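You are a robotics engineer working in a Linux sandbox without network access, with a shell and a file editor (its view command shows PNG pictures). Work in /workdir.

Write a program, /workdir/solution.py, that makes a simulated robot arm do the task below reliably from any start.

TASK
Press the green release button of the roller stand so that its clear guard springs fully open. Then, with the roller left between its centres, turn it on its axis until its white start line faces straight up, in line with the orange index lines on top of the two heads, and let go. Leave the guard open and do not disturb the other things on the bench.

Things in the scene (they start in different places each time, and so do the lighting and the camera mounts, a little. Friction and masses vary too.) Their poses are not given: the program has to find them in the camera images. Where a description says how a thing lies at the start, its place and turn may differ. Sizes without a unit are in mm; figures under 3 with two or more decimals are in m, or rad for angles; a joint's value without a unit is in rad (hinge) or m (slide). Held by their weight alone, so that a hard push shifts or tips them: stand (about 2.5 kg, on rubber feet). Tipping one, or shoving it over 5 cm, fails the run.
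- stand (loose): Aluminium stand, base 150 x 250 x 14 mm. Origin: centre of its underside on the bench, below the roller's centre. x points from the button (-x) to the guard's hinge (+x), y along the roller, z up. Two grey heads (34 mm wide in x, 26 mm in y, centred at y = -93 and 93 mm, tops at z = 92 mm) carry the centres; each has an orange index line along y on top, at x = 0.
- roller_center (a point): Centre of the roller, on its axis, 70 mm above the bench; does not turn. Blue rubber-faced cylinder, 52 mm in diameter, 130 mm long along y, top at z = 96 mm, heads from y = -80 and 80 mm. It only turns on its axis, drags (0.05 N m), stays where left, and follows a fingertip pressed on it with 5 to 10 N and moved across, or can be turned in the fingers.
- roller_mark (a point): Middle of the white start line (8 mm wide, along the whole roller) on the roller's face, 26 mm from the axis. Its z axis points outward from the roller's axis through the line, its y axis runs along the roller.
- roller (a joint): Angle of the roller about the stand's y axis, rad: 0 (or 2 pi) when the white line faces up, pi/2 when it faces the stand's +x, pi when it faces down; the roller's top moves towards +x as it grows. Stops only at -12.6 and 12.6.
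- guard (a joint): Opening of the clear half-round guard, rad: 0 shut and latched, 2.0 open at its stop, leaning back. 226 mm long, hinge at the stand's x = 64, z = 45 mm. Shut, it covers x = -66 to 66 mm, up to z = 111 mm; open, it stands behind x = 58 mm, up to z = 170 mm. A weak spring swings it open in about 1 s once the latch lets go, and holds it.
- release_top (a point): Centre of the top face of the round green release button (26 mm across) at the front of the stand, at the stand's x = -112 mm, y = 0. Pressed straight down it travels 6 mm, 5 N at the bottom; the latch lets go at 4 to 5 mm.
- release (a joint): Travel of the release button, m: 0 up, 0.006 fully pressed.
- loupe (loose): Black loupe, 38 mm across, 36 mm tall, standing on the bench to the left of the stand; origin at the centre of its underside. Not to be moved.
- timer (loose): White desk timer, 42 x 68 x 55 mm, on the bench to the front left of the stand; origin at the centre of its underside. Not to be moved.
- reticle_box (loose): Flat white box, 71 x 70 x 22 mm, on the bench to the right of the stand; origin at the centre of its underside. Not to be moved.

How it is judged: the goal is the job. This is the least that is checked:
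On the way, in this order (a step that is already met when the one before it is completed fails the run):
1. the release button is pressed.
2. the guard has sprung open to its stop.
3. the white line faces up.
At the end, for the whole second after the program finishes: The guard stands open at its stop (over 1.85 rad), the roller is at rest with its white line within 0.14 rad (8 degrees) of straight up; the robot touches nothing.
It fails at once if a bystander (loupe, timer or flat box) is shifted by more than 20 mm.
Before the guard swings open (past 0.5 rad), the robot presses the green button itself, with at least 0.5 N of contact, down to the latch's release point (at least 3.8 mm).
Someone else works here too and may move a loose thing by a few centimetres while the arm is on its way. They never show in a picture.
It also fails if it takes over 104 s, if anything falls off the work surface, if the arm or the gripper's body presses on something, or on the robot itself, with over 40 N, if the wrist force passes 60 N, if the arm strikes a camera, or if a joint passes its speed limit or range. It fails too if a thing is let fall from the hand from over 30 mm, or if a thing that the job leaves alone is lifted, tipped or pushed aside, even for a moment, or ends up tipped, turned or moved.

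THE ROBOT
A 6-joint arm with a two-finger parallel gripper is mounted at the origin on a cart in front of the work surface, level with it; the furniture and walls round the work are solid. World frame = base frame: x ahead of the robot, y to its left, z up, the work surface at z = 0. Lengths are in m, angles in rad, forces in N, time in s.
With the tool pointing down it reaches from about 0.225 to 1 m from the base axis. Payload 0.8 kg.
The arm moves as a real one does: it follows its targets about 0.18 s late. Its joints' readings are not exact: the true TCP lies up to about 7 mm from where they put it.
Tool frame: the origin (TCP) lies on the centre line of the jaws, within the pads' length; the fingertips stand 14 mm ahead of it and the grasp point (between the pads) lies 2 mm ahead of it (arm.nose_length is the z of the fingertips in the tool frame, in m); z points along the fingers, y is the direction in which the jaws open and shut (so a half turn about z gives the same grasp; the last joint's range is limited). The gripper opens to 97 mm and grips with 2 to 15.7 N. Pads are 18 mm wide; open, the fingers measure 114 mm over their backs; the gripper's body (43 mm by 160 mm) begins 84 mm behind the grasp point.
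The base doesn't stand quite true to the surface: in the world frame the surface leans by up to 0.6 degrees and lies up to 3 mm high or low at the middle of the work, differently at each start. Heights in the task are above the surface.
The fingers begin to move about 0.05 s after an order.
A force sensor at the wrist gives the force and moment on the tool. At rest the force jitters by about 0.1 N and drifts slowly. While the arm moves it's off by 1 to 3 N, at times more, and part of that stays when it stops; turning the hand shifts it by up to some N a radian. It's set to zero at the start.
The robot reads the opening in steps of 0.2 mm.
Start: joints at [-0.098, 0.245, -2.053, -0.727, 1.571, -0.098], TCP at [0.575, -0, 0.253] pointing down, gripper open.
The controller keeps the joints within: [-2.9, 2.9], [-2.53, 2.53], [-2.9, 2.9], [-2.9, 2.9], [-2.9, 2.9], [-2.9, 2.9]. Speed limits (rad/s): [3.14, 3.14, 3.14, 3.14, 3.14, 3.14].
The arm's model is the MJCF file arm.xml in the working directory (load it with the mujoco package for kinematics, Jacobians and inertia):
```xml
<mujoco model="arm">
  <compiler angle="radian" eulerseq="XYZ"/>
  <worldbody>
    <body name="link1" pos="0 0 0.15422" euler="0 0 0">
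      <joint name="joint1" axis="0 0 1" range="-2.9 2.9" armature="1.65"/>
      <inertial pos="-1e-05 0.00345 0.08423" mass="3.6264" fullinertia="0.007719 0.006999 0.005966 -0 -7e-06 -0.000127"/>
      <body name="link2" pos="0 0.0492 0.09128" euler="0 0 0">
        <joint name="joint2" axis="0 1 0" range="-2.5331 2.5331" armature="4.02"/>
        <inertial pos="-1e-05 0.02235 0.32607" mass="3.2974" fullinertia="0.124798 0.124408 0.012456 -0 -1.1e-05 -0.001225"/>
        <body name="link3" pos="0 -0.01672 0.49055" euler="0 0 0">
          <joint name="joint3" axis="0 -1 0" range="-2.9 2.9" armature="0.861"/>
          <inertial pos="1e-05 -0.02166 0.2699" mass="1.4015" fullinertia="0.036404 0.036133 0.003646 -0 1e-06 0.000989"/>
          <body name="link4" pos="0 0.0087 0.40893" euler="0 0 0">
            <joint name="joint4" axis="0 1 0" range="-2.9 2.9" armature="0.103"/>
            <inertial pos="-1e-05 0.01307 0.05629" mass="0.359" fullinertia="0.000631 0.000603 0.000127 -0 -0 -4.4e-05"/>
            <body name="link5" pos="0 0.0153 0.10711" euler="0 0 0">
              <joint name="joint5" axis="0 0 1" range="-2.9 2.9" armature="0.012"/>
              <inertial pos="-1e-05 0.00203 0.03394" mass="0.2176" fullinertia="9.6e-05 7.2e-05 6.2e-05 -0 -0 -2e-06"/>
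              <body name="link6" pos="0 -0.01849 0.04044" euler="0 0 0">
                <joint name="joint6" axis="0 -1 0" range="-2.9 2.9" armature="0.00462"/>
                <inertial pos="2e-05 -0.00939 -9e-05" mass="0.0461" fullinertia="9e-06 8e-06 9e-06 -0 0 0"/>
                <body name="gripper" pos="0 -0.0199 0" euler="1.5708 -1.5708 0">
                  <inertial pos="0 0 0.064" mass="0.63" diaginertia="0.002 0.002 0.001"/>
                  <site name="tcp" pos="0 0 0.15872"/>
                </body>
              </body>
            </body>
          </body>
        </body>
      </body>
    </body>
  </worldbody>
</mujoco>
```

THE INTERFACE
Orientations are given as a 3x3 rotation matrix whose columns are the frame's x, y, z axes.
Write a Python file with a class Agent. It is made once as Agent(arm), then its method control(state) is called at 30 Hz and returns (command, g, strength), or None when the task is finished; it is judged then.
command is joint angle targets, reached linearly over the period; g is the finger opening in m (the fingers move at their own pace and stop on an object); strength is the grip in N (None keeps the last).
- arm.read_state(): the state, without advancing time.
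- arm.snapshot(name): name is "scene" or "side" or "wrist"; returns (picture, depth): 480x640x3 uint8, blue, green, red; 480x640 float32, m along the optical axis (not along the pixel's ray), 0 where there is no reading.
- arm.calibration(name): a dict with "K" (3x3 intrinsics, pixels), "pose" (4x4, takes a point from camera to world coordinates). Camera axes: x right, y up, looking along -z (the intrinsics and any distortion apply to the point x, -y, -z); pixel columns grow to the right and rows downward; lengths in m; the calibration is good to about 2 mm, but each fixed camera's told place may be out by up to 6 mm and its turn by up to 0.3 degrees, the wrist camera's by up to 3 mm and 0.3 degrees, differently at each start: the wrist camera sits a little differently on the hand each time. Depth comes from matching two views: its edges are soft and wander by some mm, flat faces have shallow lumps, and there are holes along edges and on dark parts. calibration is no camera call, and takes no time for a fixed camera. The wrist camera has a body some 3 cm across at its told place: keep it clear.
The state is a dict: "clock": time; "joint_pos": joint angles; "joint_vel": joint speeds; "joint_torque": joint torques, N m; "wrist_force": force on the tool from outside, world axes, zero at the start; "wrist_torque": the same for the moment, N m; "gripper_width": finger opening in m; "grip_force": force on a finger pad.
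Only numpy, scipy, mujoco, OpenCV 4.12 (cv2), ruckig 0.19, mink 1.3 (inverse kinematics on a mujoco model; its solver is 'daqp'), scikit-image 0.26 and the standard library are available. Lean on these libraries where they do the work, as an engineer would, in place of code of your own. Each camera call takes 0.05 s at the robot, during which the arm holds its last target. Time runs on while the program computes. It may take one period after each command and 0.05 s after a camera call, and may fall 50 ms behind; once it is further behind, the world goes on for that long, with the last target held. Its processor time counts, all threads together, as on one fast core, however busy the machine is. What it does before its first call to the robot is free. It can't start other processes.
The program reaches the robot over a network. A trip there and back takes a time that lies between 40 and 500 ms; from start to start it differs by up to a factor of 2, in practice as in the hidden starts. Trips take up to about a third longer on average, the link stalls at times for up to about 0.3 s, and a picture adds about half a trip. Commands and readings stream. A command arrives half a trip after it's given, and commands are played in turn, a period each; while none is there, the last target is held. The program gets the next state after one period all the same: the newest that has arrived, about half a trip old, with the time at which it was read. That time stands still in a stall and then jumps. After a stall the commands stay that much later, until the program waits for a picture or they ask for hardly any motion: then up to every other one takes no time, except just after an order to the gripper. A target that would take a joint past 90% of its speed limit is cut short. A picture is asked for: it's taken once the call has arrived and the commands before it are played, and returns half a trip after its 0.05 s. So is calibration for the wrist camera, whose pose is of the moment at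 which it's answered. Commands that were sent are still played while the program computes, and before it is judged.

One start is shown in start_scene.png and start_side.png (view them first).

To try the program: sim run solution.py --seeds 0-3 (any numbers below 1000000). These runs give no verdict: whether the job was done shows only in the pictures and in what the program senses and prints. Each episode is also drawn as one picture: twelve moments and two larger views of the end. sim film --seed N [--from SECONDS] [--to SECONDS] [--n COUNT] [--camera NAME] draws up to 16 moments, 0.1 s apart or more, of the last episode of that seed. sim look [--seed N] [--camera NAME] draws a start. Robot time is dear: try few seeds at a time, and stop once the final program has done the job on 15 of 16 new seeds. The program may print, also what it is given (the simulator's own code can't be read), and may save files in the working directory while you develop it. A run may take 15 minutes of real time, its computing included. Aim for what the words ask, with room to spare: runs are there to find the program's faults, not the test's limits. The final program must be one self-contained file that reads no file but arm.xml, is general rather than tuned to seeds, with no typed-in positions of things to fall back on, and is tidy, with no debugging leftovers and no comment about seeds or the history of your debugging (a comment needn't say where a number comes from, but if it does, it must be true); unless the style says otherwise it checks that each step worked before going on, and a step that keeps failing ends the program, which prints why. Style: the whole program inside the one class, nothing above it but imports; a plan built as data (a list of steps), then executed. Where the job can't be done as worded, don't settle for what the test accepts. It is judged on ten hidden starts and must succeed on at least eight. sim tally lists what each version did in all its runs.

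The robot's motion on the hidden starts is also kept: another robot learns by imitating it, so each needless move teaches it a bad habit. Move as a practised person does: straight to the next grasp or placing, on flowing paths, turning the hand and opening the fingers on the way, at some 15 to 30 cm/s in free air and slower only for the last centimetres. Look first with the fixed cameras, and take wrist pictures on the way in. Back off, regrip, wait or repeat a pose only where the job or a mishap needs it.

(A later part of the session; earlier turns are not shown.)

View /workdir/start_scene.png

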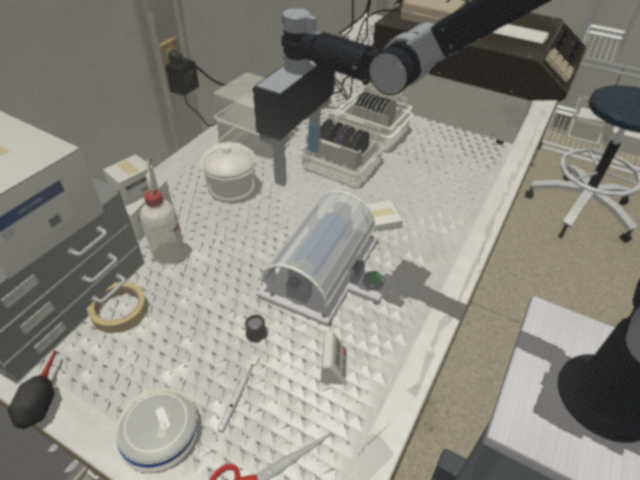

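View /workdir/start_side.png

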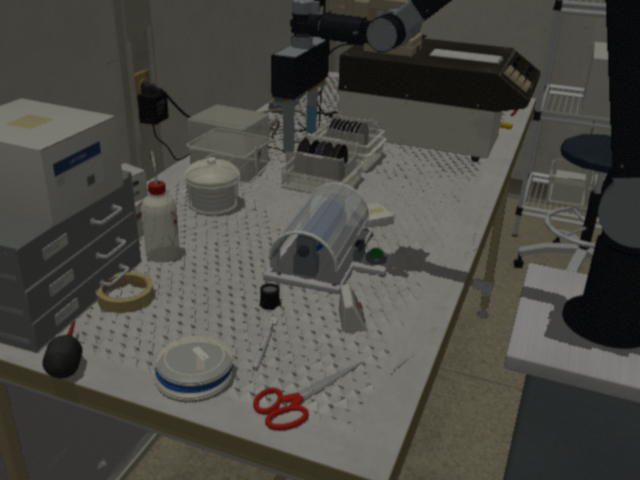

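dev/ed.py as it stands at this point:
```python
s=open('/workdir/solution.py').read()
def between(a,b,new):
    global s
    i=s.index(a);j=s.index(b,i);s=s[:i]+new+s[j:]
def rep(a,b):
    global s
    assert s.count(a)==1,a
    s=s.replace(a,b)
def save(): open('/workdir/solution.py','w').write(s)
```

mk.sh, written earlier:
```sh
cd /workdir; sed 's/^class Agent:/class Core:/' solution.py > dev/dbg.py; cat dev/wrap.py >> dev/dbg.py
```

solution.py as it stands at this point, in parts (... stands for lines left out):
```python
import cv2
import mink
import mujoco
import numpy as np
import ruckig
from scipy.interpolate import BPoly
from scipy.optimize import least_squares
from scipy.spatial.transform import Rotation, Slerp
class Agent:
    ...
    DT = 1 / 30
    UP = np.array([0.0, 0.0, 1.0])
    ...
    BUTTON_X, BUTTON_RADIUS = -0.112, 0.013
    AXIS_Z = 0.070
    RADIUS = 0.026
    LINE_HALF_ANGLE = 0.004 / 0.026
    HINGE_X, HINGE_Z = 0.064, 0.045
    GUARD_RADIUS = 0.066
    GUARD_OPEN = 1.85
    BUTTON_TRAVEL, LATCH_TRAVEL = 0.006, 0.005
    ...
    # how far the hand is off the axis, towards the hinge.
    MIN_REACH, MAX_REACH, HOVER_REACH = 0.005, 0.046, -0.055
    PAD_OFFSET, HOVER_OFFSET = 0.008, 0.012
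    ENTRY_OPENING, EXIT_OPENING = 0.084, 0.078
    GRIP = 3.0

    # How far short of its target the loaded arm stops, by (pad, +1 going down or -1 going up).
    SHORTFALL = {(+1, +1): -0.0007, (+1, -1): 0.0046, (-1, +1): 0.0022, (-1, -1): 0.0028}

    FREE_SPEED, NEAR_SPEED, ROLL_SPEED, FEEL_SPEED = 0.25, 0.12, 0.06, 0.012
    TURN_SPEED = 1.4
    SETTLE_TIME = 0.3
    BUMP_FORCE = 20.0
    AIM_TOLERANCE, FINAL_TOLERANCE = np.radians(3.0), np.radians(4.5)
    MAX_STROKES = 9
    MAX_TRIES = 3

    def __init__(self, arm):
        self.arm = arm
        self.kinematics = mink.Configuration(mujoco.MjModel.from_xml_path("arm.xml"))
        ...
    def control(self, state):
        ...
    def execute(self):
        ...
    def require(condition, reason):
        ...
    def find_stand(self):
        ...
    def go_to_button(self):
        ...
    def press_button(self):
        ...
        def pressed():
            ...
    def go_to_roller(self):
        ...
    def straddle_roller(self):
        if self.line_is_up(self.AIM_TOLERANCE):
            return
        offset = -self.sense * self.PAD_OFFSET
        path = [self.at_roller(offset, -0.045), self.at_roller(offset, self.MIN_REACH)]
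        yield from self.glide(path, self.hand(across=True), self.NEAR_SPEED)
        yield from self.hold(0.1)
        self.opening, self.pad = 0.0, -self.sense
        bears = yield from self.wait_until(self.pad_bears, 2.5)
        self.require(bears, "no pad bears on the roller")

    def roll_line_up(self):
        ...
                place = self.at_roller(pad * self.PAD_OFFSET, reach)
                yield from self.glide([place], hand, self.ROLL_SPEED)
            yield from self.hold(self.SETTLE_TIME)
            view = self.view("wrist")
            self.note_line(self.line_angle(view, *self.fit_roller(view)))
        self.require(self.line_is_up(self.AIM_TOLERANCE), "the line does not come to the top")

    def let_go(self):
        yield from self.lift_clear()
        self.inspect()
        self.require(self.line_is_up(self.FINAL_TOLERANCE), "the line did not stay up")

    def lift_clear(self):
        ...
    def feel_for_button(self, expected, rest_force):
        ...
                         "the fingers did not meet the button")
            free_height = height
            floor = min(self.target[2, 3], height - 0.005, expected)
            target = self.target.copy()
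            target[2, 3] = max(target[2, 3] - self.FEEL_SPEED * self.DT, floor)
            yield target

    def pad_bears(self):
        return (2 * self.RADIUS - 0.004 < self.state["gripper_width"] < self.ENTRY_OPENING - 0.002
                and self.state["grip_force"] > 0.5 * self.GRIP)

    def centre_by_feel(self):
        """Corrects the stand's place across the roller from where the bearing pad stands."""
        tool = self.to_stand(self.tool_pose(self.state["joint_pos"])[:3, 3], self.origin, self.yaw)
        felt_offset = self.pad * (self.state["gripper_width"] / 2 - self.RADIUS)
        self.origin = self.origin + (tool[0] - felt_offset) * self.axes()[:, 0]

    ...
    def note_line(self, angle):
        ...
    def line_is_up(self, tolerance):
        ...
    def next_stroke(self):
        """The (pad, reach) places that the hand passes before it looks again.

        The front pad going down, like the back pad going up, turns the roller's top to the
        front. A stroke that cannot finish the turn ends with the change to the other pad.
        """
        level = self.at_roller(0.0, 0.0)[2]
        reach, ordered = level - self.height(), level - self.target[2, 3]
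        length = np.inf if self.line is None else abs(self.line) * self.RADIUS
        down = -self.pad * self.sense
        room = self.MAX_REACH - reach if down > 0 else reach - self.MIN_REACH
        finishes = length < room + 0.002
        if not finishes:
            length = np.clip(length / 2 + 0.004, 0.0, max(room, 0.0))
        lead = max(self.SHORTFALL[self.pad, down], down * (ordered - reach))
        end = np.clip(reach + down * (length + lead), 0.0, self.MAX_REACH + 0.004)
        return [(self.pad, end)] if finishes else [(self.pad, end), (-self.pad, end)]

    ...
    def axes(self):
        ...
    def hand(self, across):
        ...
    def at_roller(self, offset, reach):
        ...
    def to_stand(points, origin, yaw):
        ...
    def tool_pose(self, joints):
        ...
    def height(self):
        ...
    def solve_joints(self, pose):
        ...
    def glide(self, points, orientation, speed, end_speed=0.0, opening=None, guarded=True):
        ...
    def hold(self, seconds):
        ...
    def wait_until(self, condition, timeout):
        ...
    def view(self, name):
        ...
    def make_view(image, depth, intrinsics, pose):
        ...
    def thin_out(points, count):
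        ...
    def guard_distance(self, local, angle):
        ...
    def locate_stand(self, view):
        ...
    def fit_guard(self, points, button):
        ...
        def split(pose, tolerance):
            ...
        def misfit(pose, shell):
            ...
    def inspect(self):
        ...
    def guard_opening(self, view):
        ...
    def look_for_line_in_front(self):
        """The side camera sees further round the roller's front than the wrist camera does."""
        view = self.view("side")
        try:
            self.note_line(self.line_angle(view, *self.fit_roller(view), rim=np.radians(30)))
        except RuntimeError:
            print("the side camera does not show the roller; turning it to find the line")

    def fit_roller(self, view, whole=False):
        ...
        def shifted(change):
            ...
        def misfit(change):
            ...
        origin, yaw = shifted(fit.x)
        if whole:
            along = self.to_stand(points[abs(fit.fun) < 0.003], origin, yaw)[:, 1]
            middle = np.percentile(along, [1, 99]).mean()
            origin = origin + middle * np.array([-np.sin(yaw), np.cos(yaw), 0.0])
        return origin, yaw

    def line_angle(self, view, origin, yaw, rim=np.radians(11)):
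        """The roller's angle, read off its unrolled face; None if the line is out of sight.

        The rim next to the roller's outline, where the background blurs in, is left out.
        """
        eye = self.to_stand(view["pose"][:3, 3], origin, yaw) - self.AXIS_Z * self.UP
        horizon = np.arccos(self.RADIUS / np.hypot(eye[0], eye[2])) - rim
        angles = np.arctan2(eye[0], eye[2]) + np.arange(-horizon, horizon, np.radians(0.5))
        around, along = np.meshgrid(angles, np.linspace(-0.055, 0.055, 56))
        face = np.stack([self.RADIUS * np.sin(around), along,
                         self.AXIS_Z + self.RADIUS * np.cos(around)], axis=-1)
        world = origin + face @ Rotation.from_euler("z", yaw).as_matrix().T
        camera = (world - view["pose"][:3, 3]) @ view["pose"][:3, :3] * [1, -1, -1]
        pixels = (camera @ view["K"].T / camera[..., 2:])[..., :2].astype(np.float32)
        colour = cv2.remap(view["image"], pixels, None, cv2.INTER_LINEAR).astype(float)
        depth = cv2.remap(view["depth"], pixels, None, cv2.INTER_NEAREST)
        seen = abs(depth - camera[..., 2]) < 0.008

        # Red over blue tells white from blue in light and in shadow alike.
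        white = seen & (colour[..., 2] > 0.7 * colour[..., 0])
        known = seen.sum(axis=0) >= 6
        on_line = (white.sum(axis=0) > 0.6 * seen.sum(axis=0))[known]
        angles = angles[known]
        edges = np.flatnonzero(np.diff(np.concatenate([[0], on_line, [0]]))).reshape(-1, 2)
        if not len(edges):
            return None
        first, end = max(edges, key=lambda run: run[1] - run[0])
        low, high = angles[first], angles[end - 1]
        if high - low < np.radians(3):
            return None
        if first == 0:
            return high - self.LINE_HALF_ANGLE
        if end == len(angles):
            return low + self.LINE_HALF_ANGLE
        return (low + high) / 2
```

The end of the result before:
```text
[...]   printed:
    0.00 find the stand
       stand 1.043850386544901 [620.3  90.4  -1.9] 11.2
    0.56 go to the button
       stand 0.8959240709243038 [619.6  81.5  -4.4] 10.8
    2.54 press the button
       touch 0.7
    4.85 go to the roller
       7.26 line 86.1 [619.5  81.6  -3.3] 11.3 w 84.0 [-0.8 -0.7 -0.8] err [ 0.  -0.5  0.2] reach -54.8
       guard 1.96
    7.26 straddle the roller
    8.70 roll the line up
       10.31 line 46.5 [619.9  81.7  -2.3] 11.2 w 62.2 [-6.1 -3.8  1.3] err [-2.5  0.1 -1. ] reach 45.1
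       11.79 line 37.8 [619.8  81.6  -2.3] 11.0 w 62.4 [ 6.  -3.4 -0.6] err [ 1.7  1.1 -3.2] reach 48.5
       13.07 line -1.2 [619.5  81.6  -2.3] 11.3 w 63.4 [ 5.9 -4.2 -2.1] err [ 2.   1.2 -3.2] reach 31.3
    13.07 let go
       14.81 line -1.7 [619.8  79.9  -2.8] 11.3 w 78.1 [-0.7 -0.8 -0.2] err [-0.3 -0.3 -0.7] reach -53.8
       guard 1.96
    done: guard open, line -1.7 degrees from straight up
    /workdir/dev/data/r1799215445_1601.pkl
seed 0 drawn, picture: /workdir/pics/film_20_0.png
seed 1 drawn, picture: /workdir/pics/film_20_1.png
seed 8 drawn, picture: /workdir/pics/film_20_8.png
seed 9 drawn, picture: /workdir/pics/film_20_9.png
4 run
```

```bash
cd /workdir; cat > dev/t7.py <<'E'
import sys;sys.path.insert(0,'/workdir')
import numpy as np,pickle,glob,cv2
from solution import Agent
np.set_printoptions(precision=2,suppress=True,linewidth=200)
a=Agent(None)
def prof(p):
    n,im,dp,K,T=p[0],*p[2:6];a.origin,a.yaw=p[6:8];v=a.make_view(im,dp,K,T)
    o,y=a.fit_roller(v)
    eye=a.to_stand(T[:3,3],o,y)-[0,0,.07];e=np.arctan2(eye[0],eye[2]);H=np.arccos(.026/np.hypot(eye[0],eye[2]))
    ang=e+np.linspace(-H,H,721);ar,al=np.meshgrid(ang,np.linspace(-.055,.055,56))
    W=o+np.stack([.026*np.sin(ar),al,.07+.026*np.cos(ar)],-1)@cv2.Rodrigues(np.array([0,0,y]))[0].T
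    c=(W-T[:3,3])@T[:3,:3]*[1,-1,-1];px=(c@K.T/c[...,2:])[...,:2].astype('f4');C=cv2.remap(im,px,None,1).astype(float)
    b=np.flatnonzero((C[...,2]<.7*C[...,0]).mean(0)>.4); l=a.line_angle(v,o,y,**({} if n=='wrist' else {'rim':np.radians(30)}))
    print(n,p[1],'lost rim %.1f %.1f'%(np.degrees(ang[b[0]]-ang[0]),np.degrees(ang[-1]-ang[b[-1]])),l and round(np.degrees(l),1))
for f in sorted(glob.glob('dev/data/r*.pkl')):
    pics=pickle.load(open(f,'rb'))[1]
    for p in pics[:6]:
        if p[1]=='go to the roller' and p[0]!='scene':prof(p)
cv2.imwrite('dev/o.png',np.hstack([p[2] for p in pickle.load(open('dev/data/r1799215445_1601.pkl','rb'))[1][1:4]]))
E
python dev/t7.py
```

View /workdir/dev/o.png

```text
wrist go to the roller lost rim 6.9 14.3 None
side go to the roller lost rim 0.0 17.9 None
wrist go to the roller lost rim 6.7 10.6 None
side go to the roller lost rim 0.0 0.0 None
wrist go to the roller lost rim 6.0 12.2 None
side go to the roller lost rim 0.0 20.0 None
wrist go to the roller lost rim 19.6 11.5 -64.4
wrist go to the roller lost rim 18.9 12.4 -64.5
wrist go to the roller lost rim 4.1 32.4 68.4
wrist go to the roller lost rim 0.0 30.6 70.4
wrist go to the roller lost rim 19.4 14.1 -63.9
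wrist go to the roller lost rim 7.1 11.5 None
side go to the roller lost rim 0.0 21.7 None
wrist go to the roller lost rim 8.1 9.2 None
side go to the roller lost rim 0.0 0.0 None
wrist go to the roller lost rim 8.1 14.5 None
side go to the roller lost rim 3.9 8.6 None
wrist go to the roller lost rim 4.6 11.7 None
side go to the roller lost rim 17.9 0.0 -89.5
wrist go to the roller lost rim 6.9 11.7 None
side go to the roller lost rim 36.6 0.0 None
wrist go to the roller lost rim 2.5 15.2 86.1
wrist go to the roller lost rim 8.5 13.6 None
side go to the roller lost rim 17.4 0.0 None
```

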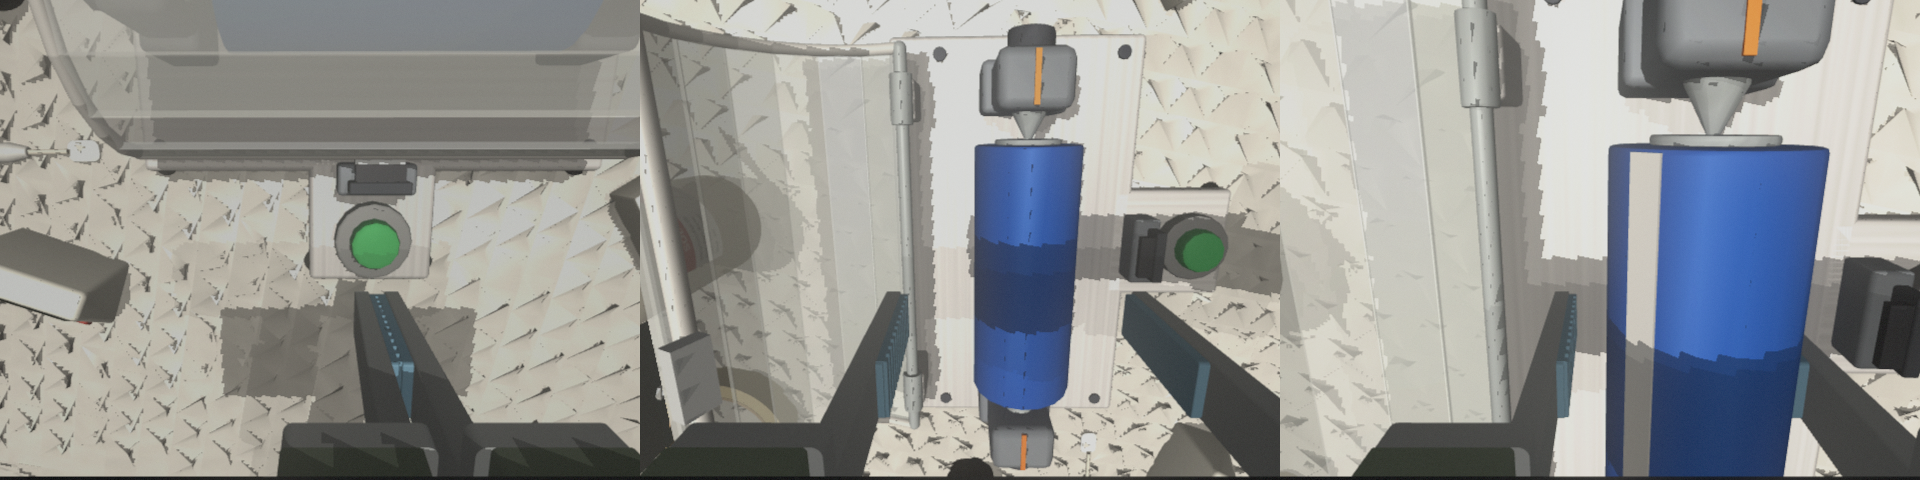

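```bash
cd /workdir; python - <<'E'
import sys;sys.path.insert(0,'dev')
from ed import *
rep('rim=np.radians(11)','rim=np.radians(16)')
rep('rim=np.radians(30)','rim=np.radians(33)')
rep('{(+1, +1): -0.0007,','{(+1, +1): 0.0,')
rep('np.radians(3.0), np.radians(4.5)','np.radians(3.5), np.radians(5.0)')
between('        bears = yield from','    def let_go','''        yield from self.wait_for_pad()

    def roll_line_up(self):
        for _ in range(self.MAX_STROKES):
            if self.line_is_up(self.AIM_TOLERANCE):
                return
            yield from self.wait_for_pad()
            self.centre_by_feel()
            reach, down, finishes = self.next_stroke()
            yield from self.move_pad(reach)
            if not finishes:
                yield from self.change_pad(reach, down)
            yield from self.hold(self.SETTLE_TIME)
            view = self.view("wrist")
            self.note_line(self.line_angle(view, *self.fit_roller(view)))
        self.require(self.line_is_up(self.AIM_TOLERANCE), "the line does not come to the top")

''')
between('    def pad_bears','    def centre_by_feel','''    def wait_for_pad(self):
        def bears():
            width, force = self.state["gripper_width"], self.state["grip_force"]
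            return width > 2 * self.RADIUS - 0.004 and force > 0.5 * self.GRIP

        self.require((yield from self.wait_until(bears, 2.5)), "no pad bears on the roller")

''')
rep('''        """The (pad, reach) places that the hand passes before it looks again.

        The front pad going down, like the back pad going up, turns the roller's top to the
        front. A stroke that cannot finish the turn ends with the change to the other pad.
''','''        """The reach to go to, the way (+1 down, -1 up), and whether that finishes the turn.

        The front pad going down, like the back pad going up, turns the roller's top to the
        front. A turn too long for one stroke is shared with the stroke back.
''')
rep('''        return [(self.pad, end)] if finishes else [(self.pad, end), (-self.pad, end)]
''','''        return end, down, finishes

    def move_pad(self, reach):
        place = self.at_roller(self.pad * self.PAD_OFFSET, reach)
        yield from self.glide([place], self.hand(across=True), self.ROLL_SPEED)

    def change_pad(self, reach, down):
        """Shifts the hand across the roller so that the other pad bears.

        After a stroke up the fingers ease off meanwhile: the loaded arm would stop too far short.
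        """
        self.pad = -self.pad
        if down > 0:
            yield from self.move_pad(reach)
        else:
            self.opening = self.ENTRY_OPENING
            yield from self.hold(0.1)
            yield from self.move_pad(self.MIN_REACH)
            self.opening = 0.0
''')
save()
E
sh dev/mk.sh; cat solution.py; awk 'length>100' solution.py; sim run dev/dbg.py --seeds 1,10,11,12
```

```text
import cv2
import mink
import mujoco
import numpy as np
import ruckig
from scipy.interpolate import BPoly
from scipy.optimize import least_squares
from scipy.spatial.transform import Rotation, Slerp


class Agent:
    """Opens the guard of the roller stand and turns the roller's white line up.

    The button is pressed with the shut fingers. The hand then straddles the roller a little
    off centre, so that only one pad bears on it, with a force set by the gripper and not by
    the stiff arm. That pad rolls the roller on the way down, the other one on the way up.
    """

    DT = 1 / 30
    UP = np.array([0.0, 0.0, 1.0])

    # The stand, in its own frame.
    BUTTON_X, BUTTON_RADIUS = -0.112, 0.013
    AXIS_Z = 0.070
    RADIUS = 0.026
    LINE_HALF_ANGLE = 0.004 / 0.026
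    HINGE_X, HINGE_Z = 0.064, 0.045
    GUARD_RADIUS = 0.066
    GUARD_OPEN = 1.85
    BUTTON_TRAVEL, LATCH_TRAVEL = 0.006, 0.005

    # The hand. A reach is how far the fingertips are below the roller's axis; an offset is
    # how far the hand is off the axis, towards the hinge.
    MIN_REACH, MAX_REACH, HOVER_REACH = 0.005, 0.046, -0.055
    PAD_OFFSET, HOVER_OFFSET = 0.008, 0.012
    ENTRY_OPENING, EXIT_OPENING = 0.084, 0.078
    GRIP = 3.0

    # How far short of its target the loaded arm stops, by (pad, +1 going down or -1 going up).
    SHORTFALL = {(+1, +1): 0.0, (+1, -1): 0.0046, (-1, +1): 0.0022, (-1, -1): 0.0028}

    FREE_SPEED, NEAR_SPEED, ROLL_SPEED, FEEL_SPEED = 0.25, 0.12, 0.06, 0.012
    TURN_SPEED = 1.4
    SETTLE_TIME = 0.3
    BUMP_FORCE = 20.0
    AIM_TOLERANCE, FINAL_TOLERANCE = np.radians(3.5), np.radians(5.0)
    MAX_STROKES = 9
    MAX_TRIES = 3

    def __init__(self, arm):
        self.arm = arm
        self.kinematics = mink.Configuration(mujoco.MjModel.from_xml_path("arm.xml"))
        self.tcp_task = mink.FrameTask("tcp", "site", position_cost=1.0, orientation_cost=1.0)
        self.state = self.joints = self.target = self.opening = None
        self.mount = self.wrist_intrinsics = None
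        self.origin = self.yaw = self.button = None
        self.line = None  # the roller's angle, or None while the line is out of sight
        self.sense = -1  # the way to turn; a hidden line is fetched from the back
        self.pad = 0  # the pad that bears on the roller: +1 front, -1 back, 0 none

        # Each step: its name, its action, and the step to go on from if it fails.
        self.plan = [
            ("find the stand", self.find_stand, "find the stand"),
            ("go to the button", self.go_to_button, "find the stand"),
            ("press the button", self.press_button, "go to the button"),
            ("go to the roller", self.go_to_roller, "go to the button"),
            ("straddle the roller", self.straddle_roller, "go to the roller"),
            ("roll the line up", self.roll_line_up, "go to the roller"),
            ("let go", self.let_go, "go to the roller"),
        ]
        self.commands = self.execute()

    # ---------------------------------------------------------------- execution

    def control(self, state):
        self.state = state
        if self.target is None:
            self.joints = np.array(state["joint_pos"])
            self.target = self.tool_pose(self.joints)
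            self.opening = state["gripper_width"]
            wrist = self.arm.calibration("wrist")
            self.mount = np.linalg.inv(self.target) @ wrist["pose"]
            self.wrist_intrinsics = wrist["K"]
        target = next(self.commands, None)
        if target is None:
            return None
        self.target = target
        self.joints = self.solve_joints(target)
        return self.joints, self.opening, self.GRIP

    def execute(self):
        """Runs the plan. An action yields tool poses and raises RuntimeError if it fails."""
        names = [name for name, _, _ in self.plan]
        failures = dict.fromkeys(names, 0)
        index = 0
        while index < len(self.plan):
            name, action, resume = self.plan[index]
            try:
                yield from action()
                index += 1
            except RuntimeError as reason:
                failures[name] += 1
                print(f"'{name}' failed: {reason}")
                yield from self.lift_clear()
                if failures[name] == self.MAX_TRIES:
                    print(f"giving up: '{name}' failed {self.MAX_TRIES} times")
                    return
                index = names.index(resume)
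        print(f"done: guard open, line {np.degrees(self.line):+.1f} degrees from straight up")

    @staticmethod
    def require(condition, reason):
        if not condition:
            raise RuntimeError(reason)

    # ---------------------------------------------------------------- steps

    def find_stand(self):
        found = any(self.locate_stand(self.view(name)) for name in ("scene", "side", "wrist"))
        self.require(found, "no camera shows the green button beside the shut guard")
        yield self.target

    def go_to_button(self):
        """Stops above the button for a close look; follows it if it lies behind the fingers."""
        self.opening = 0.0
        for _ in range(self.MAX_TRIES):
            expected = self.button
            above = expected + self.axes() @ [-0.015, 0.0, 0.055 + self.arm.nose_length]
            yield from self.glide([above], self.hand(across=False), self.FREE_SPEED)
            yield from self.hold(self.SETTLE_TIME)
            share_seen = self.locate_stand(self.view("wrist"))
            self.require(share_seen, "the button is not below the hand")
            if share_seen > 0.8 or np.linalg.norm(self.button - expected) < 0.006:
                return
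        raise RuntimeError("no clear view of the button")

    def press_button(self):
        hand = self.hand(across=False)
        top = self.button + self.arm.nose_length * self.UP
        yield from self.glide([top + 0.040 * self.UP, top + 0.007 * self.UP], hand,
                              self.NEAR_SPEED, end_speed=self.FEEL_SPEED)
        rest_force = self.state["wrist_force"][2]
        touch = yield from self.feel_for_button(top[2], rest_force)
        bottom = np.append(top[:2], touch - self.BUTTON_TRAVEL - 0.0003)
        yield from self.glide([bottom], hand, self.FEEL_SPEED, guarded=False)

        def pressed():
            at_stop = self.state["wrist_force"][2] - rest_force > 9.0
            return at_stop or touch - self.height() > self.LATCH_TRAVEL

        self.require((yield from self.wait_until(pressed, 2.0)), "the button does not go down")

        # The touch shows how far the wrist camera misjudges heights.
        self.mount[2, 3] -= touch - top[2]
        self.origin[2] += touch - top[2]

    def go_to_roller(self):
        hover = self.at_roller(self.HOVER_OFFSET, self.HOVER_REACH)
        corner = np.append(self.target[:2, 3], hover[2] + 0.010)
        yield from self.glide([corner, corner, hover], self.hand(across=True), self.FREE_SPEED,
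                              opening=self.ENTRY_OPENING, guarded=False)
        yield from self.hold(self.SETTLE_TIME)
        self.inspect()
        if self.line is None:
            self.look_for_line_in_front()

    def straddle_roller(self):
        if self.line_is_up(self.AIM_TOLERANCE):
            return
        offset = -self.sense * self.PAD_OFFSET
        path = [self.at_roller(offset, -0.045), self.at_roller(offset, self.MIN_REACH)]
        yield from self.glide(path, self.hand(across=True), self.NEAR_SPEED)
        yield from self.hold(0.1)
        self.opening, self.pad = 0.0, -self.sense
        yield from self.wait_for_pad()

    def roll_line_up(self):
        for _ in range(self.MAX_STROKES):
            if self.line_is_up(self.AIM_TOLERANCE):
                return
            yield from self.wait_for_pad()
            self.centre_by_feel()
            reach, down, finishes = self.next_stroke()
            yield from self.move_pad(reach)
            if not finishes:
                yield from self.change_pad(reach, down)
            yield from self.hold(self.SETTLE_TIME)
            view = self.view("wrist")
            self.note_line(self.line_angle(view, *self.fit_roller(view)))
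        self.require(self.line_is_up(self.AIM_TOLERANCE), "the line does not come to the top")

    def let_go(self):
        yield from self.lift_clear()
        self.inspect()
        self.require(self.line_is_up(self.FINAL_TOLERANCE), "the line did not stay up")

    def lift_clear(self):
        """Lets go of the roller and lifts the hand above stand and guard."""
        if self.origin is not None:
            here, clear = self.target[:3, 3], self.at_roller(0.0, self.HOVER_REACH)
            if self.pad:
                self.opening, self.pad = self.EXIT_OPENING, 0
                yield from self.hold(0.15)
                path = [np.append(clear[:2], here[2] + 0.005), clear]
            else:
                path = [np.append(here[:2], max(here[2], clear[2]))]
            yield from self.glide(path, self.target[:3, :3], self.FREE_SPEED, guarded=False)
        yield from self.hold(self.SETTLE_TIME)

    # ---------------------------------------------------------------- touch

    def feel_for_button(self, expected, rest_force):
        """Lowers the hand until it feels the button; returns the tool's height at the touch.

        Below the expected height the target leads the last reading by less than the button's
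        travel, so a late reading cannot drive the fingers into the button's stop.
        """
        free_height = self.height()
        deadline = self.state["clock"] + 6.0
        while True:
            height, force = self.height(), self.state["wrist_force"][2] - rest_force
            if self.state["grip_force"] > 0.4 or force > 4.0:
                touch = (free_height + height) / 2
                self.require(touch < expected + 0.007, "the fingers met something too high up")
                return touch
            self.require(height > expected - 0.007 and self.state["clock"] < deadline,
                         "the fingers did not meet the button")
            free_height = height
            floor = min(self.target[2, 3], height - 0.005, expected)
            target = self.target.copy()
            target[2, 3] = max(target[2, 3] - self.FEEL_SPEED * self.DT, floor)
            yield target

    def wait_for_pad(self):
        def bears():
            width, force = self.state["gripper_width"], self.state["grip_force"]
            return width > 2 * self.RADIUS - 0.004 and force > 0.5 * self.GRIP

        self.require((yield from self.wait_until(bears, 2.5)), "no pad bears on the roller")

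    def centre_by_feel(self):
        """Corrects the stand's place across the roller from where the bearing pad stands."""
        tool = self.to_stand(self.tool_pose(self.state["joint_pos"])[:3, 3], self.origin, self.yaw)
        felt_offset = self.pad * (self.state["gripper_width"] / 2 - self.RADIUS)
        self.origin = self.origin + (tool[0] - felt_offset) * self.axes()[:, 0]

    # ---------------------------------------------------------------- rolling

    def note_line(self, angle):
        self.line = angle
        if angle is not None:
            self.sense = -1 if angle > 0 else 1

    def line_is_up(self, tolerance):
        return self.line is not None and abs(self.line) < tolerance

    def next_stroke(self):
        """The reach to go to, the way (+1 down, -1 up), and whether that finishes the turn.

        The front pad going down, like the back pad going up, turns the roller's top to the
        front. A turn too long for one stroke is shared with the stroke back.
        """
        level = self.at_roller(0.0, 0.0)[2]
        reach, ordered = level - self.height(), level - self.target[2, 3]
        length = np.inf if self.line is None else abs(self.line) * self.RADIUS
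        down = -self.pad * self.sense
        room = self.MAX_REACH - reach if down > 0 else reach - self.MIN_REACH
        finishes = length < room + 0.002
        if not finishes:
            length = np.clip(length / 2 + 0.004, 0.0, max(room, 0.0))
        lead = max(self.SHORTFALL[self.pad, down], down * (ordered - reach))
        end = np.clip(reach + down * (length + lead), 0.0, self.MAX_REACH + 0.004)
        return end, down, finishes

    def move_pad(self, reach):
        place = self.at_roller(self.pad * self.PAD_OFFSET, reach)
        yield from self.glide([place], self.hand(across=True), self.ROLL_SPEED)

    def change_pad(self, reach, down):
        """Shifts the hand across the roller so that the other pad bears.

        After a stroke up the fingers ease off meanwhile: the loaded arm would stop too far short.
        """
        self.pad = -self.pad
        if down > 0:
            yield from self.move_pad(reach)
        else:
            self.opening = self.ENTRY_OPENING
            yield from self.hold(0.1)
            yield from self.move_pad(self.MIN_REACH)
            self.opening = 0.0

    # ---------------------------------------------------------------- geometry

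    def axes(self):
        return Rotation.from_euler("z", self.yaw).as_matrix()

    def hand(self, across):
        """The tool pointing down, with the jaws opening across the roller or along it."""
        turn = Rotation.from_euler("z", self.yaw - (np.pi / 2 if across else 0.0))
        return turn.as_matrix() @ np.diag([1.0, -1.0, -1.0])

    def at_roller(self, offset, reach):
        """The tool's place over the middle of the roller at this offset and reach."""
        local = [offset, 0.0, self.AXIS_Z - reach + self.arm.nose_length]
        return self.origin + self.axes() @ local

    @staticmethod
    def to_stand(points, origin, yaw):
        return (points - origin) @ Rotation.from_euler("z", yaw).as_matrix()

    def tool_pose(self, joints):
        self.kinematics.update(np.asarray(joints))
        return self.kinematics.get_transform_frame_to_world("tcp", "site").as_matrix()

    def height(self):
        return self.tool_pose(self.state["joint_pos"])[2, 3]

    def solve_joints(self, pose):
        self.kinematics.update(self.joints)
        self.tcp_task.set_target(mink.SE3.from_matrix(pose))
        for _ in range(2):
            step = mink.solve_ik(self.kinematics, [self.tcp_task], 1.0, "daqp", damping=1e-6)
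            self.kinematics.integrate_inplace(step, 1.0)
        return self.kinematics.q.copy()

    # ---------------------------------------------------------------- motion

    def glide(self, points, orientation, speed, end_speed=0.0, opening=None, guarded=True):
        """Follows a Bezier curve, turning the hand and opening the fingers on the way."""
        controls = np.array([self.target[:3, 3], *points])
        curve = BPoly(controls[:, None], [0.0, 1.0])
        knots = np.linspace(0.0, 1.0, 200)
        pieces = np.linalg.norm(np.diff(curve(knots), axis=0), axis=1)
        arc = np.concatenate([[0.0], np.cumsum(pieces + 1e-9)])
        ends = Rotation.from_matrix([self.target[:3, :3], orientation])
< truncated lines 337-352 >
...p.clip(timing.at_time(time)[0][0] / length, 0.0, 1.0)
            if opening is not None and share > 0.3:
                self.opening = opening
            pose = np.eye(4)
            pose[:3, :3] = turn(share).as_matrix()
            pose[:3, 3] = curve(np.interp(share * arc[-1], arc, knots))
            yield pose

    def hold(self, seconds):
        for _ in range(round(seconds / self.DT)):
            yield self.target

    def wait_until(self, condition, timeout):
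        for _ in range(round(timeout / self.DT)):
            if condition():
                return True
            yield self.target
        return condition()

    # ---------------------------------------------------------------- vision

    def view(self, name):
        """A picture with its camera's model and the world point of each pixel."""
        image, depth = self.arm.snapshot(name)
        self.state = self.arm.read_state()
        if name == "wrist":
            intrinsics = self.wrist_intrinsics
            pose = self.tool_pose(self.state["joint_pos"]) @ self.mount
        else:
            calibration = self.arm.calibration(name)
            intrinsics, pose = calibration["K"], calibration["pose"]
        return self.make_view(image, depth, intrinsics, pose)

    @staticmethod
    def make_view(image, depth, intrinsics, pose):
        rows, columns = np.indices(depth.shape, dtype=np.float32)
        x = (columns - np.float32(intrinsics[0, 2])) / np.float32(intrinsics[0, 0]) * depth
        y = (rows - np.float32(intrinsics[1, 2])) / np.float32(intrinsics[1, 1]) * depth
        points = cv2.transform(cv2.merge([x, -y, -depth]), pose[:3])
        return {"image": image, "hsv": cv2.cvtColor(image, cv2.COLOR_BGR2HSV), "depth": depth,
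                "points": points, "K": intrinsics, "pose": pose}

    @staticmethod
    def thin_out(points, count):
        return points[::max(1, len(points) // count)].astype(float)

    def guard_distance(self, local, angle):
        """How far points in the stand's frame lie off the guard's shell at this opening."""
        x = self.HINGE_X * (1 - np.cos(angle))
        z = self.HINGE_Z + self.HINGE_X * np.sin(angle)
        return np.hypot(local[:, 0] - x, local[:, 2] - z) - self.GUARD_RADIUS

    def locate_stand(self, view):
        """Finds the green button that has the shut guard beside it, and so the stand's pose.

        Returns the share of the button's face that is in sight, 0 if the stand is not found.
        """
        points, valid = view["points"], view["depth"] > 0
        green = cv2.inRange(view["hsv"], (50, 80, 25), (85, 255, 255)) > 0
        green &= valid & (points[..., 2] > 0.010) & (points[..., 2] < 0.070)
        _, labels, stats, _ = cv2.connectedComponentsWithStats(green.astype(np.uint8))
        cloud = points[::3, ::3][valid[::3, ::3]]
        cloud = cloud[(cloud[:, 2] > 0.060) & (cloud[:, 2] < 0.125)]
        areas = stats[1:, cv2.CC_STAT_AREA]
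        for label in 1 + np.argsort(-areas)[:3]:
            if areas[label - 1] < 25:
                break
            face = points[labels == label].astype(float)
            button = np.append(face[:, :2].mean(axis=0), np.median(face[:, 2]))
            near = cloud[np.linalg.norm(cloud[:, :2] - button[:2], axis=1) < 0.22]
            pose = self.fit_guard(self.thin_out(near, 600), button)
            if pose is not None:
                self.origin, self.yaw, self.button = pose[:3], pose[3], button
                above = view["pose"][2, 3] - button[2]
                area = (view["depth"][labels == label] ** 3).sum() / (view["K"][0, 0] ** 2 * above)
                return area / (np.pi * self.BUTTON_RADIUS ** 2)
        return 0.0

    def fit_guard(self, points, button):
        """The stand's x, y, z and yaw from points on the shut guard, or None."""
        def split(pose, tolerance):
            """The points over the stand: those on the guard's shell, and the rest."""
            local = self.to_stand(points, pose[:3], pose[3])
            over = (abs(local[:, :2]) < [self.GUARD_RADIUS, 0.105]).all(axis=1)
            close = abs(self.guard_distance(local, 0.0)) < tolerance
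            return points[over & close], points[over & ~close]

        def misfit(pose, shell):
            off_shell = self.guard_distance(self.to_stand(shell, pose[:3], pose[3]), 0.0)
            off_centre = self.to_stand(button, pose[:3], pose[3])[1]
            return np.append(off_shell, off_centre)

        guesses = [np.array([button[0] - self.BUTTON_X * np.cos(yaw),
                             button[1] - self.BUTTON_X * np.sin(yaw), 0.0, yaw])
                   for yaw in np.arange(-np.pi, np.pi, 0.08)]
        pose = max(guesses, key=lambda guess: len(split(guess, 0.015)[0]))
        for tolerance in (0.015, 0.006):
            shell, rest = split(pose, tolerance)
            if len(shell) < max(80, 2 * len(rest)):
                return None
            pose = least_squares(misfit, pose, loss="soft_l1", f_scale=0.002, args=(shell,)).x
        gap = self.to_stand(button, pose[:3], pose[3])[0] - self.BUTTON_X
        return pose if abs(gap) < 0.010 else None

    def inspect(self):
        """Looks down from above the roller: reads it, and checks that the guard is open."""
        view = self.view("wrist")
        self.origin, self.yaw = self.fit_roller(view, whole=True)
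        self.note_line(self.line_angle(view, self.origin, self.yaw))
        opening = self.guard_opening(view)
        self.require(opening > self.GUARD_OPEN, f"the guard is open only {opening:.2f} rad")

    def guard_opening(self, view):
        points = view["points"][::6, ::6][view["depth"][::6, ::6] > 0]
        local = self.to_stand(points, self.origin, self.yaw)
        local = local[(abs(local[:, 1]) < 0.1) & (local[:, 0] > 0.075) & (local[:, 2] > 0.025)]
        angles = np.arange(0.0, 2.3, 0.02)
        votes = [np.exp(-(self.guard_distance(local, a) / 0.003) ** 2).sum() for a in angles]
        return angles[np.argmax(votes)] if max(votes) > 30 else 0.0

    def look_for_line_in_front(self):
        """The side camera sees further round the roller's front than the wrist camera does."""
        view = self.view("side")
        try:
            self.note_line(self.line_angle(view, *self.fit_roller(view), rim=np.radians(33)))
        except RuntimeError:
            print("the side camera does not show the roller; turning it to find the line")

    def fit_roller(self, view, whole=False):
        """The stand's origin and yaw that put the roller on the blue points.

        Its place along the roller is renewed only if the whole roller is in sight.
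        """
        blue = cv2.inRange(view["hsv"], (100, 120, 25), (125, 255, 255))
        blue = cv2.erode(blue, np.ones((5, 5), np.uint8)) > 0
        points = self.thin_out(view["points"][blue & (view["depth"] > 0)], 1000)
        local = self.to_stand(points, self.origin, self.yaw) - self.AXIS_Z * self.UP
        points = points[(abs(local) < [0.08, 0.12, 0.04]).all(axis=1)]
        self.require(len(points) > 100, "the bare roller is not in sight")

        def shifted(change):
            return self.origin + self.axes() @ [change[0], 0.0, change[1]], self.yaw + change[2]

        def misfit(change):
            local = self.to_stand(points, *shifted(change))
            return np.hypot(local[:, 0], local[:, 2] - self.AXIS_Z) - self.RADIUS

        guess = [np.median(self.to_stand(points, self.origin, self.yaw)[:, 0]), 0.0, 0.0]
        fit = least_squares(misfit, guess, loss="soft_l1", f_scale=0.001)
        self.require(np.median(abs(fit.fun)) < 0.003, "the blue thing in sight is not the roller")
        origin, yaw = shifted(fit.x)
        if whole:
            along = self.to_stand(points[abs(fit.fun) < 0.003], origin, yaw)[:, 1]
            middle = np.percentile(along, [1, 99]).mean()
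            origin = origin + middle * np.array([-np.sin(yaw), np.cos(yaw), 0.0])
        return origin, yaw

    def line_angle(self, view, origin, yaw, rim=np.radians(16)):
        """The roller's angle, read off its unrolled face; None if the line is out of sight.

        The rim next to the roller's outline, where the background blurs in, is left out.
        """
        eye = self.to_stand(view["pose"][:3, 3], origin, yaw) - self.AXIS_Z * self.UP
        horizon = np.arccos(self.RADIUS / np.hypot(eye[0], eye[2])) - rim
        angles = np.arctan2(eye[0], eye[2]) + np.arange(-horizon, horizon, np.radians(0.5))
        around, along = np.meshgrid(angles, np.linspace(-0.055, 0.055, 56))
        face = np.stack([self.RADIUS * np.sin(around), along,
                         self.AXIS_Z + self.RADIUS * np.cos(around)], axis=-1)
        world = origin + face @ Rotation.from_euler("z", yaw).as_matrix().T
        camera = (world - view["pose"][:3, 3]) @ view["pose"][:3, :3] * [1, -1, -1]
        pixels = (camera @ view["K"].T / camera[..., 2:])[..., :2].astype(np.float32)
        colour = cv2.remap(view["image"], pixels, None, cv2.INTER_LINEAR).astype(float)
        depth = cv2.remap(view["depth"], pixels, None, cv2.INTER_NEAREST)
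        seen = abs(depth - camera[..., 2]) < 0.008

        # Red over blue tells white from blue in light and in shadow alike.
        white = seen & (colour[..., 2] > 0.7 * colour[..., 0])
        known = seen.sum(axis=0) >= 6
        on_line = (white.sum(axis=0) > 0.6 * seen.sum(axis=0))[known]
        angles = angles[known]
        edges = np.flatnonzero(np.diff(np.concatenate([[0], on_line, [0]]))).reshape(-1, 2)
        if not len(edges):
            return None
        first, end = max(edges, key=lambda run: run[1] - run[0])
        low, high = angles[first], angles[end - 1]
        if high - low < np.radians(3):
            return None
        if first == 0:
            return high - self.LINE_HALF_ANGLE
        if end == len(angles):
            return low + self.LINE_HALF_ANGLE
        return (low + high) / 2
seed 1: ran (18.8 s)
  peaks (forces smoothed over 0.04 s; joint_speed as a share of its limit): {'wrist_N': 9.08, 'joint_speed': 0.44}
  printed:
    0.00 find the stand
       stand 1.0650098604463742 [571.2 -16.2  -5.5] -8.5
    0.69 go to the button
       stand 0.9392706224873381 [560.6 -17.4  -3.3] -9.1
    2.85 press the button
       touch 0.5
    5.22 go to the roller
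       7.70 line None [564.8 -21.2  -1.7] -8.7 w 84.0 [-1.4  0.4  0.1] err [-0.   0.1  0.1] reach -54.0
       guard 1.96
       8.18 line None [565.2 -21.3  -1.6] -8.4 w 84.0 [-1.3  0.5  0.3] err [ 0.  -0.   0.2] reach -54.1
    8.18 straddle the roller
    9.61 roll the line up
       11.89 line None [564.8 -21.2  -1.2] -8.7 w 62.2 [5.4 1.8 1.2] err [ 2.5 -0.5 -2.1] reach 48.3
       14.37 line 17.0 [564.7 -21.2  -1.8] -8.7 w 63.9 [-7.   1.5  1.9] err [-1.7  0.2 -0.6] reach 5.6
       15.61 line -3.2 [564.9 -21.2  -1.5] -8.6 w 63.4 [-7.   1.2  1.7] err [-2.3  0.3 -1.1] reach 14.4
    15.61 let go
       17.36 line -3.1 [564.9 -21.2  -1.2] -8.6 w 78.1 [-1.1  0.4 -0.3] err [-0.4 -0.2 -0.7] reach -53.9
       guard 1.96
    done: guard open, line -3.1 degrees from straight up
    /workdir/dev/data/r1799215550_1717.pkl
seed 10: ran (20.84 s)
  peaks (forces smoothed over 0.04 s; joint_speed as a share of its limit): {'wrist_N': 6.63, 'joint_speed': 0.45}
  printed:
    0.00 find the stand
       stand 0.7972897505135726 [ 5.345e+02 -8.480e+01  5.000e-01] -14.1
    0.84 go to the button
       stand 0.9826292122957424 [527.7 -86.4  -4. ] -14.0
    3.24 press the button
       touch 3.6
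    5.78 go to the roller
       8.39 line None [ 5.319e+02 -9.000e+01  2.000e-01] -14.0 w 84.0 [0.3 0.4 0.3] err [-0.1 -0.3  0.2] reach -54.5
       guard 1.96
       9.02 line None [532.1 -90.   -3. ] -10.3 w 84.0 [0.3 0.3 0.5] err [0.  0.1 0. ] reach -54.4
    9.02 straddle the roller
    10.56 roll the line up
       12.91 line -3.9 [531.9 -90.    1.3] -14.0 w 62.1 [6.8 0.2 2.2] err [ 2.7 -0.5 -2. ] reach 48.4
       14.77 line -12.5 [532.3 -90.1   1.3] -14.0 w 55.0 [-5.4  3.8  1.5] err [-5.6  1.5 -2.1] reach 52.1
       16.10 line -5.7 [532.1 -90.    1.4] -14.0 w 53.0 [-5.   3.1 -2.1] err [-7.6  2.  -7.5] reach 49.4
       17.33 line 0.7 [532.  -90.    1.3] -13.9 w 53.5 [-5.2  3.1 -1.7] err [-7.   1.9 -7.3] reach 46.5
    17.33 let go
       19.34 line 0.8 [531.9 -91.8   0.9] -14.0 w 78.1 [-0.1  0.3  0.1] err [-0.2  0.  -0.4] reach -53.8
       guard 1.96
    done: guard open, line +0.8 degrees from straight up
    /workdir/dev/data/r1799215558_1714.pkl
seed 11: ran (15.27 s)
  peaks (forces smoothed over 0.04 s; joint_speed as a share of its limit): {'wrist_N': 9.87, 'joint_speed': 0.45}
  printed:
    0.00 find the stand
       stand 1.2634673862087757 [526.4 -73.9  -3.4] -11.6
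    0.87 go to the button
       stand 0.989332658926515 [520.3 -75.9  -7.3] -12.1
    3.27 press the button
       touch 2.7
    5.87 go to the roller
       8.43 line 69.7 [523.7 -73.1  -3. ] -11.3 w 84.0 [-0.5 -0.2  0.2] err [-0.1 -0.3  0.1] reach -53.5
       guard 1.96
    8.43 straddle the roller
    10.03 roll the line up
       11.78 line -2.4 [524.3 -73.3  -2.4] -11.3 w 61.9 [-6.2 -0.3  2.1] err [-2.5  0.5 -1. ] reach 37.6
    11.78 let go
       13.79 line -2.8 [523.8 -74.7  -2.3] -11.4 w 78.1 [-0.5  0.5 -0. ] err [-0.2  0.4 -0.4] reach -53.8
       guard 1.96
    done: guard open, line -2.8 degrees from straight up
    /workdir/dev/data/r1799215549_1715.pkl
seed 12: ran (18.81 s)
  peaks (forces smoothed over 0.04 s; joint_speed as a share of its limit): {'wrist_N': 8.6, 'joint_speed': 0.49}
  printed:
    0.00 find the stand
       stand 1.014155364109762 [621.8  -5.5   1.2] 18.3
    0.62 go to the button
       stand 0.990820897702422 [ 6.177e+02 -7.900e+00 -4.000e-01] 17.6
    2.58 press the button
       touch -0.4
    5.20 go to the roller
       7.62 line None [ 6.194e+02 -1.170e+01  5.000e-01] 17.8 w 84.0 [-0.6  0.2  0.5] err [-0.1 -0.1  0. ] reach -53.8
       guard 1.94
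       8.03 line None [627.   -9.3   3.6] 16.1 w 84.0 [-0.5 -0.   0.3] err [0.  0.  0.1] reach -53.8
    8.03 straddle the roller
    9.47 roll the line up
       11.73 line -9.6 [619.3 -11.7   1.2] 17.9 w 63.1 [5.6 1.4 1.7] err [ 2.1  0.5 -2.3] reach 48.8
       13.34 line -17.1 [619.6 -11.6   1.2] 17.9 w 52.5 [-7.1  1.6  1.7] err [-6.3 -2.9 -2.6] reach 52.6
       14.54 line -4.1 [619.5 -11.7   1.2] 17.9 w 55.6 [-6.1 -1.6 -1.9] err [-5.9 -2.6 -6.4] reach 46.6
       15.55 line 0.2 [619.5 -11.7   1.1] 18.0 w 55.7 [-6.5 -0.9 -2.1] err [-5.7 -2.5 -6.3] reach 44.7
    15.55 let go
       17.38 line 0.5 [619.5 -12.9   0.7] 17.8 w 78.1 [-0.7  0.5 -0.2] err [-0.3  0.5 -0.6] reach -54.2
       guard 1.94
    done: guard open, line +0.5 degrees from straight up
    /workdir/dev/data/r1799215556_1716.pkl
seed 1 drawn, picture: /workdir/pics/film_24_1.png
seed 10 drawn, picture: /workdir/pics/film_24_10.png
seed 11 drawn, picture: /workdir/pics/film_24_11.png
seed 12 drawn, picture: /workdir/pics/film_24_12.png
4 run
```

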